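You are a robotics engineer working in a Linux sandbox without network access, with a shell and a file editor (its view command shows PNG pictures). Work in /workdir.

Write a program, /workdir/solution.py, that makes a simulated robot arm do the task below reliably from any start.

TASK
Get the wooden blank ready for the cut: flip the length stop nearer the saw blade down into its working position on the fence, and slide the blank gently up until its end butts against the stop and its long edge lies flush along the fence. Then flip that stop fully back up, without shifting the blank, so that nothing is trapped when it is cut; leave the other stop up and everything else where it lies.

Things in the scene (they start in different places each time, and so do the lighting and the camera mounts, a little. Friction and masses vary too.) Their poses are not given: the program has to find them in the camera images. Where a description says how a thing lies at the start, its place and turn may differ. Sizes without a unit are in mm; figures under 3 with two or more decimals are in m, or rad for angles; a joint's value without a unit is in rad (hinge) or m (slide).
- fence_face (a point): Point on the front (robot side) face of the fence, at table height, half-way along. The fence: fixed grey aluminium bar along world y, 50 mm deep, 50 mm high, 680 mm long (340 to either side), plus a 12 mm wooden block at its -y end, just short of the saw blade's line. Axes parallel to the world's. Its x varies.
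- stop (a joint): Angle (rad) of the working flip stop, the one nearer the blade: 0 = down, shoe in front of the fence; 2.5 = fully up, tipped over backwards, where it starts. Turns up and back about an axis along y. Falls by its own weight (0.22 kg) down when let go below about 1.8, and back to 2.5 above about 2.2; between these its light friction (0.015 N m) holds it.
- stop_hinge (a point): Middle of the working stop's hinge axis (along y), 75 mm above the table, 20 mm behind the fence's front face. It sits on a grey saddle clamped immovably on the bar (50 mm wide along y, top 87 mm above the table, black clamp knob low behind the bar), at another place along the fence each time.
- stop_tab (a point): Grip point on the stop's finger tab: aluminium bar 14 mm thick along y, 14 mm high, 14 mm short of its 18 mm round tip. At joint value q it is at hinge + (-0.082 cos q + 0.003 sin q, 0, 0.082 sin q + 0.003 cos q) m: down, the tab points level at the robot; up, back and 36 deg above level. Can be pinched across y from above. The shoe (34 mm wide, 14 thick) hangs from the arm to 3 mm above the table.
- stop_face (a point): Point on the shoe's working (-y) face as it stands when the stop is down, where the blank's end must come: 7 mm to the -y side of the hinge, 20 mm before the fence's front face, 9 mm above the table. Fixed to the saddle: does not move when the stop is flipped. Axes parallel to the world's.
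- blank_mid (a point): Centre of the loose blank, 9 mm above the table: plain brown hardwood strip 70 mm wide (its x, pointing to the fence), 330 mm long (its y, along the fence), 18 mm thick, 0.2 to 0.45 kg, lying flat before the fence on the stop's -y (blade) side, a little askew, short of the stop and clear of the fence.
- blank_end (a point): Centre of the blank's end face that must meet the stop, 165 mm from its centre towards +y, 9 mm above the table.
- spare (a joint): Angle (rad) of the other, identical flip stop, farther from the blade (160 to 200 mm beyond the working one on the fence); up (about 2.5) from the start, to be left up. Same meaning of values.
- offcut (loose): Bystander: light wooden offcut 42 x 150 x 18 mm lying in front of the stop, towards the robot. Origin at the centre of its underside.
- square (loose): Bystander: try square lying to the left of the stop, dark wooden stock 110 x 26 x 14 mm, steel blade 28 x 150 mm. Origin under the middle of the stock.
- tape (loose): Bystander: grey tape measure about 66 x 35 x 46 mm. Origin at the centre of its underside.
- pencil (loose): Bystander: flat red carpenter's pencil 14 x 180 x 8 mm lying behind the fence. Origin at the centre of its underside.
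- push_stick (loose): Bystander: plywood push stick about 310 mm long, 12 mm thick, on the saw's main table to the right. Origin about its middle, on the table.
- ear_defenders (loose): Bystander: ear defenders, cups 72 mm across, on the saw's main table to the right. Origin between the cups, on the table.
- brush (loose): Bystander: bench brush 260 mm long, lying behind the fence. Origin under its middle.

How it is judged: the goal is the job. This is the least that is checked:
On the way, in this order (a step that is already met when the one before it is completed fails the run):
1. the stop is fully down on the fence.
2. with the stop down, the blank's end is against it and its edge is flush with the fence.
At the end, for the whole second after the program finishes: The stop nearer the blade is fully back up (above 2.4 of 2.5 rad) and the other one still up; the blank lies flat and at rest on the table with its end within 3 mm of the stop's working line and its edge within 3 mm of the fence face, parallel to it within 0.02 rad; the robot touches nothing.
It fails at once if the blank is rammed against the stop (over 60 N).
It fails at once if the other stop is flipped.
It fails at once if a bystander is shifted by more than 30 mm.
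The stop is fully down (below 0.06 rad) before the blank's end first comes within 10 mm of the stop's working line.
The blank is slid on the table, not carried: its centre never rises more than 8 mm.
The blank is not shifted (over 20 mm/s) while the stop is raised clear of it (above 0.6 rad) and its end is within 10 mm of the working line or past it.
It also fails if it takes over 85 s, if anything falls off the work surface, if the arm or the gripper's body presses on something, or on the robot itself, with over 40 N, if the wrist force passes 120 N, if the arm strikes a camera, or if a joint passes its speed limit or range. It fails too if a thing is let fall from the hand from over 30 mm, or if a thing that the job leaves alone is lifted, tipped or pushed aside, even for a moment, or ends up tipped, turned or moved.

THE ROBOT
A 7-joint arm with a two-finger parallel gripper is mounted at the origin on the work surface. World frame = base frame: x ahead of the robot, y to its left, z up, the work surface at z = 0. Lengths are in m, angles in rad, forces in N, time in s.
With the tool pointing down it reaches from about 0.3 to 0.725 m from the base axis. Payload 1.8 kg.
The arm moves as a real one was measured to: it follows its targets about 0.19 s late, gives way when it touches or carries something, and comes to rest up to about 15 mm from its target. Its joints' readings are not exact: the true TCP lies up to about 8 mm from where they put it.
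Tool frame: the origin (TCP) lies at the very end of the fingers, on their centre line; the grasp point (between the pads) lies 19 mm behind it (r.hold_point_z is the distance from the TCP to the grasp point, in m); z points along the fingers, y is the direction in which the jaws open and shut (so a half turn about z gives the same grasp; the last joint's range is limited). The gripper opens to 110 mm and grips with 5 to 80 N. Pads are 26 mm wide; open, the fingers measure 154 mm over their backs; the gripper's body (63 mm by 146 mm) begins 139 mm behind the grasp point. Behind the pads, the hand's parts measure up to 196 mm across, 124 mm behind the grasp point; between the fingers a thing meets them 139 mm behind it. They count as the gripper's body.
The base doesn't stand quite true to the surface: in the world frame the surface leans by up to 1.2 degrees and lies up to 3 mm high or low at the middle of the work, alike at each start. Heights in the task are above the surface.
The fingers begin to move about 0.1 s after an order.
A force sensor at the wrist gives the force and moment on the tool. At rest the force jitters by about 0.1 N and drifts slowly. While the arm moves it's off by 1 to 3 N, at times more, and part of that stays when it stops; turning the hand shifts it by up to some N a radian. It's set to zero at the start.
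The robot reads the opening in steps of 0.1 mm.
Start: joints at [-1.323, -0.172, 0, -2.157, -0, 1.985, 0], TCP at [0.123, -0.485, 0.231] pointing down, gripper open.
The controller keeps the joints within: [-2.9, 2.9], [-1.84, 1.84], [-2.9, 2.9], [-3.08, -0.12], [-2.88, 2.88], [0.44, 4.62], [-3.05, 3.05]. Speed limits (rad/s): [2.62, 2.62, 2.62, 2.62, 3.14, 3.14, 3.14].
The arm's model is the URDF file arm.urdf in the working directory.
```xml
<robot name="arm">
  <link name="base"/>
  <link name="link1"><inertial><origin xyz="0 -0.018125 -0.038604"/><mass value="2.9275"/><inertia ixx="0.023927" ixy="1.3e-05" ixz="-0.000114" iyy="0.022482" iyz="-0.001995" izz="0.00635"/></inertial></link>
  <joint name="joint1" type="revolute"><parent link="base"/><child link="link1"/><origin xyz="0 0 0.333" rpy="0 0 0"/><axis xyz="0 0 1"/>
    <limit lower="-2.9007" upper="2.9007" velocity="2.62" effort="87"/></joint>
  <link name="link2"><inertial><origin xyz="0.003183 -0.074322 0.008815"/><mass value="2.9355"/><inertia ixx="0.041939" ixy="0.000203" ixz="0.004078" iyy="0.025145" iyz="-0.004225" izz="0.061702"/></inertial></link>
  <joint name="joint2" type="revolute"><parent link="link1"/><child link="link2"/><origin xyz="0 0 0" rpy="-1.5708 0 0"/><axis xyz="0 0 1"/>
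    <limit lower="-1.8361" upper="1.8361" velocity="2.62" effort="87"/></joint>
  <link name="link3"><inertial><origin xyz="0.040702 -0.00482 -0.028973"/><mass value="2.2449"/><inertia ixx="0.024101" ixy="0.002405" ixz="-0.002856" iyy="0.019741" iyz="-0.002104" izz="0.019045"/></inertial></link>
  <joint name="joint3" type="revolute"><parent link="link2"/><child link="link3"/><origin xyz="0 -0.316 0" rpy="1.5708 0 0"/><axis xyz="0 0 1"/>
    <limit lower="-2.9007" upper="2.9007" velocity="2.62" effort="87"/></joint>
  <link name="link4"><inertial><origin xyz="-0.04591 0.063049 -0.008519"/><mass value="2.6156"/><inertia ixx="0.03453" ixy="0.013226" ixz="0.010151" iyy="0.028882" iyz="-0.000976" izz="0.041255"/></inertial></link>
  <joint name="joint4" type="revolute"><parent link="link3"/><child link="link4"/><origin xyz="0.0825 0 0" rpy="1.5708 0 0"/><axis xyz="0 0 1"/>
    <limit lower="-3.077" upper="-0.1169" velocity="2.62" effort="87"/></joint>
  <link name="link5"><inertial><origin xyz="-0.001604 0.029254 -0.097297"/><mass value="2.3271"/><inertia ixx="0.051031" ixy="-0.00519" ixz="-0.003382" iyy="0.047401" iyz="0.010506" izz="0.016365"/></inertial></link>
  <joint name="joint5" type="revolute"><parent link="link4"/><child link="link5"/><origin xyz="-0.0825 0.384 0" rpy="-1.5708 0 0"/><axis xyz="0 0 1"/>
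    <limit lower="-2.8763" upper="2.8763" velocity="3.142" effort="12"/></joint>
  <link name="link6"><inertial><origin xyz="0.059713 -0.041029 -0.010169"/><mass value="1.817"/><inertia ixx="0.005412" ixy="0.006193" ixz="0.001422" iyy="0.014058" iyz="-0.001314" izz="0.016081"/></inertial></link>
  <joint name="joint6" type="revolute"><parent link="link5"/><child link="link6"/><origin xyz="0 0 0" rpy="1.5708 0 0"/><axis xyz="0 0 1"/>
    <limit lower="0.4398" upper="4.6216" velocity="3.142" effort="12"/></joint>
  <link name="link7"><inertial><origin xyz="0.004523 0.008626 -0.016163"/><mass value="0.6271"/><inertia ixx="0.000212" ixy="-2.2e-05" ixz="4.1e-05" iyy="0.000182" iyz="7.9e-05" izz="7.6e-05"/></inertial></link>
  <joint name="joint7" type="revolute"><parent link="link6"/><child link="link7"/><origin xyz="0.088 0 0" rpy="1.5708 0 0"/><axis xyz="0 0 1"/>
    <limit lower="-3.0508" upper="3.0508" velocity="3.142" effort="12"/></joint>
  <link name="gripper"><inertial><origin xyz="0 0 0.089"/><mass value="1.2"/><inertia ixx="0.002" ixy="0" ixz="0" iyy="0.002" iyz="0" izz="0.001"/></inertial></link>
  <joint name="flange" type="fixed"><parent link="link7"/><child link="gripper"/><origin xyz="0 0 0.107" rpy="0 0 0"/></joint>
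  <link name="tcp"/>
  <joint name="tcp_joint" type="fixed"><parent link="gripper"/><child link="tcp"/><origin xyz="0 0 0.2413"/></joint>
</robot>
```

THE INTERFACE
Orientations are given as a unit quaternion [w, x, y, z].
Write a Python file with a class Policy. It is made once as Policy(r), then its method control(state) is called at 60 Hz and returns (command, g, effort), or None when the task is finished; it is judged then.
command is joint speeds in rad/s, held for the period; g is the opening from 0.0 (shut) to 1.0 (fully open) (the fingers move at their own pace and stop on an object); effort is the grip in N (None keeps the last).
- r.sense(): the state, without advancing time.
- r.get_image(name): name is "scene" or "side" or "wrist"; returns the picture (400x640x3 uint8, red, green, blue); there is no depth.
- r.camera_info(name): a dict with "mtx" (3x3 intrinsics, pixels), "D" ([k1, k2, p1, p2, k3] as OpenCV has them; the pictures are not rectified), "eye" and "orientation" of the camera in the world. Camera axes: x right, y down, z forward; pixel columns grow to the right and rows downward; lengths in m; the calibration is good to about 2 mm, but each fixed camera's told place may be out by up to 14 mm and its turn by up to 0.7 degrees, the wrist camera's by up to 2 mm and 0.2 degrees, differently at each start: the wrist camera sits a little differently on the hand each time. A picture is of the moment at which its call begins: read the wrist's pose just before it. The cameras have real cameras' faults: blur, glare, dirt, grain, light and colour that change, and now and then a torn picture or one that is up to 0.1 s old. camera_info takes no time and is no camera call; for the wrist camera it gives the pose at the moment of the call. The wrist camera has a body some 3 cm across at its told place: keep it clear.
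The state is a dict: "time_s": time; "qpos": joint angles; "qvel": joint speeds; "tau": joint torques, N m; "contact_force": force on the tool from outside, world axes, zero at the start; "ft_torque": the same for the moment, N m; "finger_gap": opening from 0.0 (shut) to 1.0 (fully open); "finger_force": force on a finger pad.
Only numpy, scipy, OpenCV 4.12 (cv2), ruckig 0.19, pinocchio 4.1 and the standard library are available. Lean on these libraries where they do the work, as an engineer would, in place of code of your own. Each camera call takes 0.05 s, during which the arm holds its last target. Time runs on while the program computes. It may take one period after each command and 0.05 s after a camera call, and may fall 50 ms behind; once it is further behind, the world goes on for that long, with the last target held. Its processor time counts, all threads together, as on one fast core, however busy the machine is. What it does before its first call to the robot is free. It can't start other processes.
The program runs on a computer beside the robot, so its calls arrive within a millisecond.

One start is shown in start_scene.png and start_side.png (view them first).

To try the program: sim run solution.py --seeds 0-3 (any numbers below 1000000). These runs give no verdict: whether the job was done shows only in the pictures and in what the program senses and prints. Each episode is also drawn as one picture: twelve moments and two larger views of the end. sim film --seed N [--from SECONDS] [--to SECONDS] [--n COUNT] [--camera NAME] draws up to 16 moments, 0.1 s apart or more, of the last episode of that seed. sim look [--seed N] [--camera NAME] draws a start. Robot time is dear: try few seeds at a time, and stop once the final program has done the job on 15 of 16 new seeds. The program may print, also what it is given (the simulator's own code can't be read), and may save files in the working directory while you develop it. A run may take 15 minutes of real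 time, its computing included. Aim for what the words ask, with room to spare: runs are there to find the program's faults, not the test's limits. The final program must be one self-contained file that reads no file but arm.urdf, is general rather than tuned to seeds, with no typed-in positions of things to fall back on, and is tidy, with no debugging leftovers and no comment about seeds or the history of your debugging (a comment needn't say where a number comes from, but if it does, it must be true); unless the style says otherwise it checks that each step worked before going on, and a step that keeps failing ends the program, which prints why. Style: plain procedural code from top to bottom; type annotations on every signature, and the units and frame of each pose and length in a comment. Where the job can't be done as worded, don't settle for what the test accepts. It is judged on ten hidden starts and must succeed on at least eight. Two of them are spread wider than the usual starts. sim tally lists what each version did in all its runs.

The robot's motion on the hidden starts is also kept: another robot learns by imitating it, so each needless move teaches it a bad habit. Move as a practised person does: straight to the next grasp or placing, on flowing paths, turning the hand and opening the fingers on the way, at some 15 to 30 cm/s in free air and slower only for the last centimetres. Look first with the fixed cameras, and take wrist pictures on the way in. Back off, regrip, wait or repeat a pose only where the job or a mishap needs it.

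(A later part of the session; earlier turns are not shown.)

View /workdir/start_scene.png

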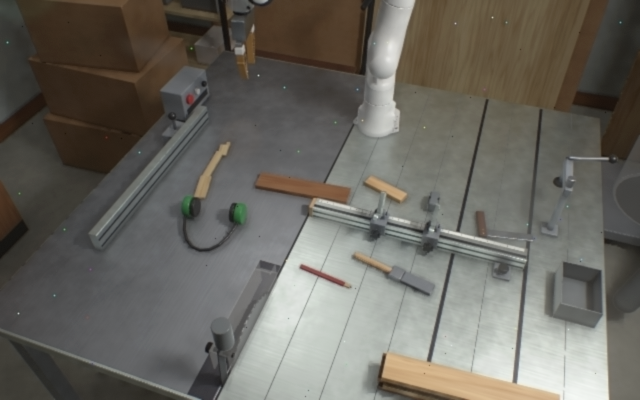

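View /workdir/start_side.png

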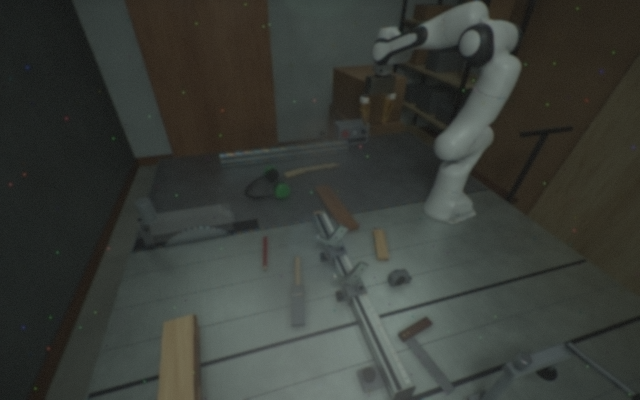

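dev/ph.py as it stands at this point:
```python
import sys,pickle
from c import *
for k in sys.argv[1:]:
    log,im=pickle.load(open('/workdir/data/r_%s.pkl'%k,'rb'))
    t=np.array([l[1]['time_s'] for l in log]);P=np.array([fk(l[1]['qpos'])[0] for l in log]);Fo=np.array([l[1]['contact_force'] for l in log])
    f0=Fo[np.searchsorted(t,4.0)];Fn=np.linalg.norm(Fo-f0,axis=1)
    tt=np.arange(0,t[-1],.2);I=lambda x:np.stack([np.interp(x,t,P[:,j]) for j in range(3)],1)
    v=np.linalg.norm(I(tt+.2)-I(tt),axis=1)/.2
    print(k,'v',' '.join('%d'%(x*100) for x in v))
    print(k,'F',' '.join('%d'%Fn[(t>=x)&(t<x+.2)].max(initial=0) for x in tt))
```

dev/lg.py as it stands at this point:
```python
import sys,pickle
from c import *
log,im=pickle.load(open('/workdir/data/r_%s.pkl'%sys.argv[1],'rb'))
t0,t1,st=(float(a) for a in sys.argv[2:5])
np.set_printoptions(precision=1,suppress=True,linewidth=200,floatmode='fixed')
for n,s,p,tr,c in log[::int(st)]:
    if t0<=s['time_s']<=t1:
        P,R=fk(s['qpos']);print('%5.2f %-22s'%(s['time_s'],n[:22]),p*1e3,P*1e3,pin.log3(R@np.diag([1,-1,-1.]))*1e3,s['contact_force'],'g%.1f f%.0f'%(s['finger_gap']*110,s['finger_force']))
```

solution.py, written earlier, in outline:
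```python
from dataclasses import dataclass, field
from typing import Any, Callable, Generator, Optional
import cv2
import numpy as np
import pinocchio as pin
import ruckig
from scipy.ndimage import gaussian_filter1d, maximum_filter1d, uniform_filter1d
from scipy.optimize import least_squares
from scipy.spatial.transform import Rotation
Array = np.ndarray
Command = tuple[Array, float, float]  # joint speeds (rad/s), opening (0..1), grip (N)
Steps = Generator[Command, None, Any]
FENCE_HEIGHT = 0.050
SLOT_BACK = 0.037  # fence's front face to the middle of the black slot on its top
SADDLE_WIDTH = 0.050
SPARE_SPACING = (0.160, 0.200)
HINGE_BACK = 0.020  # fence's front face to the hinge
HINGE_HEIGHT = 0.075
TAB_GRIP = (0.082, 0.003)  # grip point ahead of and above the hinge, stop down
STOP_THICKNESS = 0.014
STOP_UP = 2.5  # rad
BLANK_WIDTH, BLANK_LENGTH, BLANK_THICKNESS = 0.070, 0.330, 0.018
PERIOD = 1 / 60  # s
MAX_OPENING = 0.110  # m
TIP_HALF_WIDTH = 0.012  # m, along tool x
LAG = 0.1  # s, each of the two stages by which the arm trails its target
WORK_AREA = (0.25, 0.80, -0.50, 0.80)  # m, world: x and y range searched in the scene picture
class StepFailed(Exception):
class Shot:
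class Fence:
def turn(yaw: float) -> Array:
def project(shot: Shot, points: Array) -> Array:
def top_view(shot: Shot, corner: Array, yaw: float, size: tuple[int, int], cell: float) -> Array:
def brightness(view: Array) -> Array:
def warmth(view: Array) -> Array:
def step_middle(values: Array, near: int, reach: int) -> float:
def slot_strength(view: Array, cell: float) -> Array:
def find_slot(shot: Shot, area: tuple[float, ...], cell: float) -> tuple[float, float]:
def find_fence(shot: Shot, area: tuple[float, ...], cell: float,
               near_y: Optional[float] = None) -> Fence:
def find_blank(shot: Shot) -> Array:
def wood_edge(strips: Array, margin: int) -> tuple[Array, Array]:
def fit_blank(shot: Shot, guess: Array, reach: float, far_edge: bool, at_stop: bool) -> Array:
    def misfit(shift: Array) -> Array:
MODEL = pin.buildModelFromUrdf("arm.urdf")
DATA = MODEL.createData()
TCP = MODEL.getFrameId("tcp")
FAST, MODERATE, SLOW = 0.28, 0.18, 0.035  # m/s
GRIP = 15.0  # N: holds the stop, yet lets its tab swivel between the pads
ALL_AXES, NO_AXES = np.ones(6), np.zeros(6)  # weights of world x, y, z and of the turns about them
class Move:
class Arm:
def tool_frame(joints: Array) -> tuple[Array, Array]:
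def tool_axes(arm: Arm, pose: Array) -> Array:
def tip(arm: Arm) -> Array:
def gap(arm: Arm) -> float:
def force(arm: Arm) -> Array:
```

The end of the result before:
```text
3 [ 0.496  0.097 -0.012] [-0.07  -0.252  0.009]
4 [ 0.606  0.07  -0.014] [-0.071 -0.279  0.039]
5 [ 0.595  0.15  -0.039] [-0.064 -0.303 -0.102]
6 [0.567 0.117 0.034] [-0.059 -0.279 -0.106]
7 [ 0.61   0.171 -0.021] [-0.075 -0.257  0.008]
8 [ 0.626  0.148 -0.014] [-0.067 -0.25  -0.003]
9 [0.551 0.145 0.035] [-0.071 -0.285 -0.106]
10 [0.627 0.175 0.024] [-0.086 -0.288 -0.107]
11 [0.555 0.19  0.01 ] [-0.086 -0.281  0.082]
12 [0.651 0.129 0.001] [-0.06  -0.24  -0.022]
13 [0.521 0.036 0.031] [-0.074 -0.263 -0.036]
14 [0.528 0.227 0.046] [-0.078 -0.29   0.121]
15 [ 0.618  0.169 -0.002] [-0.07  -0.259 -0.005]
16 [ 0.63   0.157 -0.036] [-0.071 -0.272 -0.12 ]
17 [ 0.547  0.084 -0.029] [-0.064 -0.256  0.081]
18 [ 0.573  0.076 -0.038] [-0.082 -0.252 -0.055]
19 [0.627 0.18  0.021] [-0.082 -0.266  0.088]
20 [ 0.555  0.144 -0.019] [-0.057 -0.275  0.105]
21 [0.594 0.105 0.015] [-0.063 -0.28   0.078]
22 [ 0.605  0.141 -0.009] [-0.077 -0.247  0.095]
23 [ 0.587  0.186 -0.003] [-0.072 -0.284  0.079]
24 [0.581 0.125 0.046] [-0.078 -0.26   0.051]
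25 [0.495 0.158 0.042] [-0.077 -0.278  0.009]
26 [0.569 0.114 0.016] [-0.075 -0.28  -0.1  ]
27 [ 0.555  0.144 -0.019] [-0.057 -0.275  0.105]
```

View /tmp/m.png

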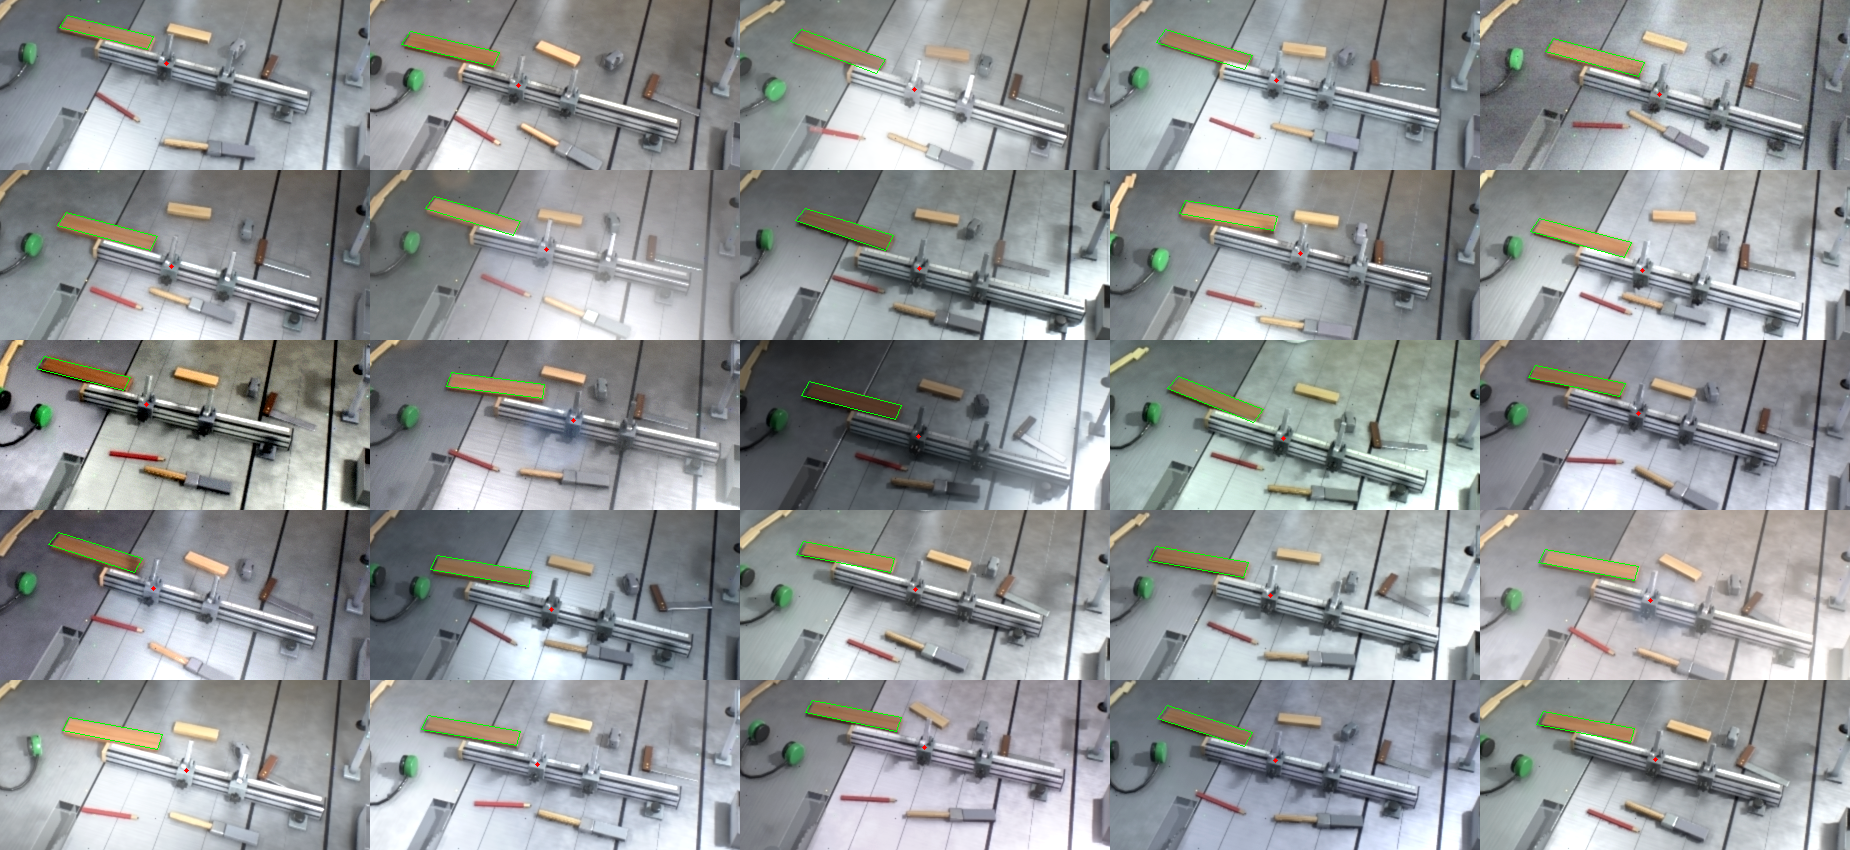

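```bash
cd /workdir; cat > dev/off.py <<'E'
import sys,pickle,glob
sys.path.insert(0,'/workdir')
from solution import *
np.set_printoptions(precision=3,suppress=True)
i=pickle.load(open('data/r_32958.pkl','rb'))[1][0]
S=[Shot(cv2.imread('pics/look_%d.png'%n)[...,::-1].astype(np.float32),*i[4:]) for n in range(3,27)]
for f in glob.glob('data/r_*'):
    j=pickle.load(open(f,'rb'))[1][0];S.append(Shot(j[3].astype(np.float32),*j[4:]))
o=[]
for sh in S:
    F,b=read_scene(sh)
    w=warmth(top_view(sh,np.array([F.x,F.y,.012])+turn(F.yaw)@[-.3,-.5,0],F.yaw,(130,350),.002));w=np.nan_to_num(w-np.nanmedian(w))
    n,lab,st,ce=cv2.connectedComponentsWithStats((w>.2).astype(np.uint8))
    c=[k for k in range(1,n) if 800<st[k,4]<3200 and abs(ce[k,0]*.002-.5)<.12]
    if not c: continue
    r,cc=np.nonzero(lab==c[0]);P=np.c_[r*.002-.3,cc*.002-.5]
    a=push_pose(Fence(0,0,0),b,.012,0);s=push_pose(Fence(0,0,0),SEATED,0,0);m=s.copy();m[1]=a[1]+.3*(s[0]-a[0]);e=s+[0,.015,0,0]
    path=np.vstack([np.linspace(a,m,20),np.linspace(m,e,30),[e-[.014,0,0,0]]])
    d=min(np.linalg.norm(np.maximum(np.abs(P-(p[:2]+turn(p[3])[:2,1]*.061))-[.013,.007],0),axis=1).min() for p in path)
    o.append((round(d*1e3),round(P[:,0].max()*1e3)))
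print(sorted(o))
for k in '19791 8268 54068 18843 22410 34789 26374'.split():
    log,_=pickle.load(open('data/r_%s.pkl'%k,'rb'));L=[l for l in log if l[0].startswith('slide')];print(k,tool_frame(L[-1][1]['qpos'])[0]*1e3)
E
python3 dev/off.py; cd dev; python3 ph.py 19791 8268 54068 18843; python3 lg.py 8268 8.4 13 6
```

```text
[(13, -122), (21, -126), (23, -132), (29, -124), (31, -108), (35, -134), (35, -122), (37, -146), (38, -164), (45, -118), (49, -130), (52, -88), (60, -158), (60, -128), (61, -168), (61, -168), (64, -130), (65, -198), (69, -176), (71, -134), (73, -182), (73, -164), (87, -190), (87, -186), (92, -196), (97, -206), (98, -202), (101, -218), (104, -156), (110, -218), (138, -212)]
19791 [478.393 -18.508  -0.407]
8268 [483.375 -43.485  -0.718]
54068 [471.255  90.737   1.025]
18843 [533.093  10.95    0.186]
22410 [473.932  38.515   0.398]
34789 [445.348  -7.945  -0.145]
26374 [497.887 -79.687  -0.577]
19791 v 0 0 7 23 29 26 28 28 27 27 28 28 27 28 28 25 15 8 3 4 3 8 12 22 9 1 0 7 15 13 13 16 18 10 4 4 0 1 11 17 12 29 27 26 24 15 19 11 4 9 7 7 4 0 1 7 10 10 9 8 4 2 3 1 0 1 1 13 26 19 25 18 5 13 10 0 0 9 18 13 10 17 15 12 5 2 0 3 15 12 3 11 25 13 14 23 28 16 13 20 7
19791 F 3 3 3 2 5 4 4 4 3 3 3 2 2 2 2 3 3 2 2 1 1 3 3 2 2 11 3 5 5 4 6 8 7 4 4 9 17 1 2 2 3 3 2 2 1 2 2 2 1 4 2 2 5 12 18 22 24 21 20 20 19 19 19 17 11 2 1 3 2 3 2 3 3 1 1 4 4 6 5 7 7 6 6 5 5 13 14 1 2 2 2 3 3 2 1 3 1 3 3 1 2
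8268 v 0 1 13 28 28 26 28 27 26 27 28 28 27 28 28 18 12 8 5 14 19 6 1 1 9 16 13 14 17 17 8 4 2 1 4 17 11 22 29 25 24 17 18 15 2 9 8 7 3 0 4 9 10 10 8 3 2 3 0 0 1 5 21 25 21 24 10 8 14 4 0 3 14 17 9 15 16 14 9 3 1 0 9 18 4 5 18 24 6 18 27 25 11 17 19 1
8268 F 1 1 3 3 2 2 2 2 2 2 2 1 1 1 2 2 1 1 1 2 2 3 12 4 7 6 4 5 6 6 2 3 16 3 2 2 1 2 3 2 2 2 2 2 2 3 2 2 8 13 20 23 24 22 20 19 19 17 16 7 1 2 3 2 3 2 2 1 2 3 15 6 7 7 7 7 6 5 4 3 12 3 2 2 1 1 1 3 3 2 2 3 2 1 2 3
54068 v 0 1 12 27 28 27 28 28 27 27 28 29 27 27 28 28 25 18 9 5 17 19 2 0 2 12 16 12 15 17 14 6 3 1 2 13 15 17 29 26 26 20 14 17 6 7 8 7 5 0 0 4 12 11 7 9 5 2 2 2 0 0 1 6 23 24 21 23 9 10 13 2 0 4 16 16 9 16 16 14 8 1 0 8 17 4 6 19 23 8 18 28 24 11 18 18 0
54068 F 3 4 5 5 3 3 4 4 3 2 3 2 3 3 3 3 2 2 2 2 1 3 3 11 7 7 7 5 4 5 3 3 13 9 2 3 2 2 3 2 2 2 2 2 7 2 2 1 4 8 14 16 16 15 15 15 15 15 16 17 11 5 2 3 4 3 2 2 2 2 2 7 4 7 8 8 7 6 4 4 3 12 1 3 2 1 2 2 2 3 2 3 2 1 1 3 3
18843 v 0 1 12 28 28 26 28 28 26 27 29 28 27 28 28 27 22 13 9 8 16 18 5 2 2 10 14 12 14 18 16 7 3 0 1 8 17 11 28 29 25 20 15 17 6 7 8 7 4 0 0 3 10 10 7 4 2 3 2 0 1 2 14 27 20 26 17 5 13 10 0 0 9 18 11 11 17 15 13 5 0 4 15 11 3 12 25 13 11 24 29 16 14 20 7
18843 F 1 2 4 3 1 2 2 2 2 2 2 1 1 1 1 2 1 2 1 1 1 2 3 15 5 7 7 4 6 7 5 4 4 14 2 2 2 2 2 3 1 1 2 2 4 2 2 2 6 10 15 19 21 22 22 21 21 21 18 13 2 2 3 3 3 2 2 1 0 2 4 5 7 7 7 8 7 6 6 14 11 2 2 2 2 2 2 2 2 2 3 3 2 2 2
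 8.40 reach_blank:wait_for   [ 432.0 -166.2   31.0  -56.2] [ 433.5 -163.5   71.1] [  2.1  -5.1 -36.9] [-2.6 -0.5  0.7] g109.9 f0
 8.50 reach_blank:wait_for   [ 432.0 -166.2   15.2  -56.2] [ 432.0 -167.1   54.1] [ -2.6  -4.4 -34.7] [-2.1  0.2  0.7] g109.9 f0
 8.60 reach_blank:wait_for   [ 432.0 -166.2    5.4  -56.2] [ 431.5 -165.4   33.9] [ -5.7   1.3 -28.3] [-1.7  1.4  0.6] g109.9 f0
 8.70 slide_blank:glide      [ 432.0 -166.2    2.2  -56.2] [ 430.9 -163.3   15.4] [ -5.7   8.7 -23.7] [-1.0  0.9 -1.8] g109.9 f0
 8.80 slide_blank:glide      [ 433.3 -165.8    2.0  -54.9] [ 429.7 -163.5    3.0] [ -3.7  13.7 -26.3] [-1.7  0.8 -1.3] g109.9 f0
 8.90 slide_blank:glide      [ 438.9 -164.1    2.0  -48.9] [ 428.5 -165.6   -1.3] [ -2.3  15.0 -28.9] [-1.9  0.6 -1.3] g109.9 f0
 9.00 slide_blank:glide      [ 446.5 -161.9    2.0  -40.8] [ 430.9 -167.7    0.4] [ -2.9   9.9 -27.4] [-2.1  0.6 -0.7] g109.9 f0
 9.10 slide_blank:glide      [ 454.2 -159.6    2.0  -32.7] [ 438.8 -167.3    4.4] [ -5.7  -1.2 -20.5] [-1.7 -0.0 -1.1] g109.9 f0
 9.20 slide_blank:glide      [ 461.8 -157.3    2.0  -24.6] [ 447.9 -163.7    7.9] [ -7.6 -11.2  -8.1] [-3.4  0.4 -0.6] g109.9 f1
 9.30 slide_blank:glide      [ 469.5 -155.0    2.0  -16.5] [ 455.9 -159.5    8.4] [ -7.8 -15.8   4.4] [-3.1  0.8  1.0] g109.9 f1
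 9.40 slide_blank:glide      [ 477.2 -152.7    2.0   -8.4] [ 462.9 -157.0    6.3] [ -6.6 -15.1  13.4] [-2.9  1.1  0.5] g109.9 f0
 9.50 slide_blank:wait_for   [ 483.6 -150.8    2.1   -1.9] [ 469.2 -155.8    3.4] [-3.8 -9.2 19.3] [-3.2  0.3  0.6] g109.9 f1
 9.60 slide_blank:wait_for   [ 488.7 -150.3    2.8   -0.0] [ 476.4 -155.0    1.6] [-1.7 -5.1 25.0] [-3.4  1.1  0.2] g109.9 f0
 9.70 slide_blank:wait_for   [ 496.5 -150.3    4.5    0.0] [ 483.4 -153.9    1.2] [-0.9 -4.0 31.1] [-8.2 -2.3  3.8] g109.9 f4
 9.80 slide_blank:wait_for   [ 504.3 -149.0    6.2    0.0] [ 483.3 -152.8    0.9] [ 3.4  8.8 33.1] [-7.7 -1.2 -0.5] g109.9 f3
 9.90 slide_blank:wait_for   [ 507.8 -142.6    6.9    0.0] [ 483.5 -152.6    1.1] [ 6.7 18.6 33.6] [-10.9  -2.3  -0.2] g109.9 f5
10.00 slide_blank:wait_for   [ 508.1 -132.9    7.0    0.0] [ 483.6 -151.8    1.2] [10.1 28.8 33.6] [-14.1  -3.8   1.0] g109.9 f6
10.10 slide_blank:wait_for   [ 508.1 -122.9    7.0    0.0] [ 483.7 -148.7    1.3] [11.3 36.1 33.1] [-16.5  -5.2   2.4] g109.9 f7
10.20 slide_blank:wait_for   [ 508.1 -112.9    7.0    0.0] [ 483.8 -142.4    1.0] [ 9.5 41.9 33.0] [-19.4  -6.6   6.2] g109.9 f9
10.30 slide_blank:wait_for   [ 508.1 -102.9    7.0    0.0] [ 483.9 -133.6    0.9] [ 8.6 48.8 33.0] [-20.8  -6.2   7.6] g109.9 f10
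10.40 slide_blank:wait_for   [508.1 -92.9   7.0   0.0] [ 484.0 -123.6    1.1] [ 8.4 54.7 33.0] [-22.0  -7.9   8.9] g109.9 f10
10.50 slide_blank:wait_for   [508.1 -82.9   7.0   0.0] [ 483.9 -113.6    1.2] [ 8.0 56.7 33.2] [-19.7  -6.9   7.2] g109.9 f9
10.60 slide_blank:wait_for   [508.1 -72.9   7.0   0.0] [ 484.0 -102.7    1.3] [ 7.7 58.3 33.3] [-20.1  -6.6   7.8] g109.9 f9
10.70 slide_blank:wait_for   [508.1 -63.2   7.0   0.0] [484.0 -92.0   1.4] [ 7.2 59.6 33.5] [-20.3  -5.4   6.9] g109.9 f9
10.80 slide_blank:wait_for   [508.1 -56.2   7.0   0.0] [484.1 -81.6   1.5] [ 6.7 60.9 33.6] [-19.6  -5.8   6.5] g109.9 f9
10.90 slide_blank:wait_for   [508.1 -51.7   7.0   0.0] [484.1 -72.3   1.6] [ 6.0 61.9 33.7] [-18.7  -5.2   6.6] g109.9 f9
11.00 slide_blank:wait_for   [508.1 -48.2   7.0   0.0] [484.1 -65.0   1.6] [ 5.2 62.7 33.9] [-17.4  -4.6   6.3] g109.9 f8
11.10 slide_blank:wait_for   [508.1 -44.7   7.0   0.0] [484.1 -60.2   1.6] [ 4.6 63.1 34.0] [-17.9  -5.0   5.9] g109.9 f8
11.20 slide_blank:wait_for   [508.1 -41.2   7.0   0.0] [484.1 -57.2   1.6] [ 4.3 63.4 34.0] [-18.1  -5.3   6.5] g109.9 f8
11.30 slide_blank:wait_for   [508.1 -37.7   7.0   0.0] [484.1 -54.6   1.6] [ 4.0 63.7 34.0] [-17.8  -5.7   5.6] g109.9 f8
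11.40 slide_blank:wait_for   [508.1 -34.2   7.0   0.0] [484.1 -51.3   1.5] [ 3.6 64.2 33.9] [-16.9  -6.9   2.4] g109.9 f8
11.50 slide_blank:wait_for   [508.1 -30.7   7.0   0.0] [484.1 -47.8   0.8] [ 3.1 63.3 33.6] [-16.2  -6.7   2.7] g109.9 f8
11.60 slide_blank:wait_for   [498.8 -36.5   4.8   0.0] [484.0 -44.3   0.2] [ 2.6 62.9 33.6] [-15.4  -6.7   2.9] g109.9 f8
11.70 slide_blank:wait_for   [479.4 -46.8   0.8   0.0] [483.6 -43.3  -0.5] [ 1.6 54.7 33.6] [-12.2  -1.0   6.7] g109.9 f7
11.80 slide_blank:wait_for   [473.8 -47.2   0.7   0.0] [483.4 -43.4  -0.8] [ 1.5 32.1 32.4] [-6.9  0.4  4.5] g109.9 f4
11.95 do_job:glide           [472.1 -47.2   0.7   0.0] [482.8 -44.0  -0.4] [ 1.5  3.6 29.7] [-1.5  1.3  0.9] g109.9 f0
12.05 do_job:glide           [472.1 -47.2   2.6   0.0] [481.0 -45.3  -0.4] [ 0.9  1.7 27.2] [-1.8  1.3  0.7] g109.9 f0
12.15 do_job:glide           [472.1 -47.2  10.5   0.0] [479.7 -46.4  -0.4] [ 0.7  2.6 26.2] [-1.3  1.0  0.6] g109.9 f0
12.25 do_job:glide           [472.1 -47.2  25.3   0.0] [478.7 -47.2   0.6] [ 0.3  1.6 27.4] [-1.6  0.7 -0.5] g109.9 f0
12.35 do_job:glide           [472.1 -47.2  46.4   0.0] [478.6 -47.6   5.6] [-0.3 -2.3 28.2] [-1.8  0.5 -1.6] g109.9 f0
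12.45 do_job:glide           [472.3 -46.4  69.8   0.0] [476.7 -47.4  18.2] [ 0.1  1.2 28.2] [-2.2  0.3 -1.1] g109.9 f0
12.55 do_job:glide           [473.8 -41.0  90.6   0.0] [475.1 -47.3  39.7] [ 0.5  5.5 28.2] [-2.4  0.5 -1.7] g90.2 f0
12.65 do_job:glide           [477.1 -29.0 105.0   0.0] [476.9 -47.3  67.2] [-0.2  1.3 28.6] [-2.1  1.3 -0.2] g57.5 f0
12.75 do_job:glide           [482.4 -10.3 112.4   0.0] [480.2 -44.4  92.9] [-1.8 -9.2 34.6] [-1.5 -0.9  1.7] g50.9 f0
12.85 do_job:glide           [488.8  12.8 114.1   0.0] [483.3 -33.5 109.8] [ -3.7 -17.5  38.8] [-2.8 -0.6  1.7] g50.2 f0
12.95 do_job:glide           [495.2  35.8 114.1   0.0] [486.7 -12.9 115.7] [ -5.1 -20.0  39.8] [-2.5  0.0  1.6] g50.0 f0
```

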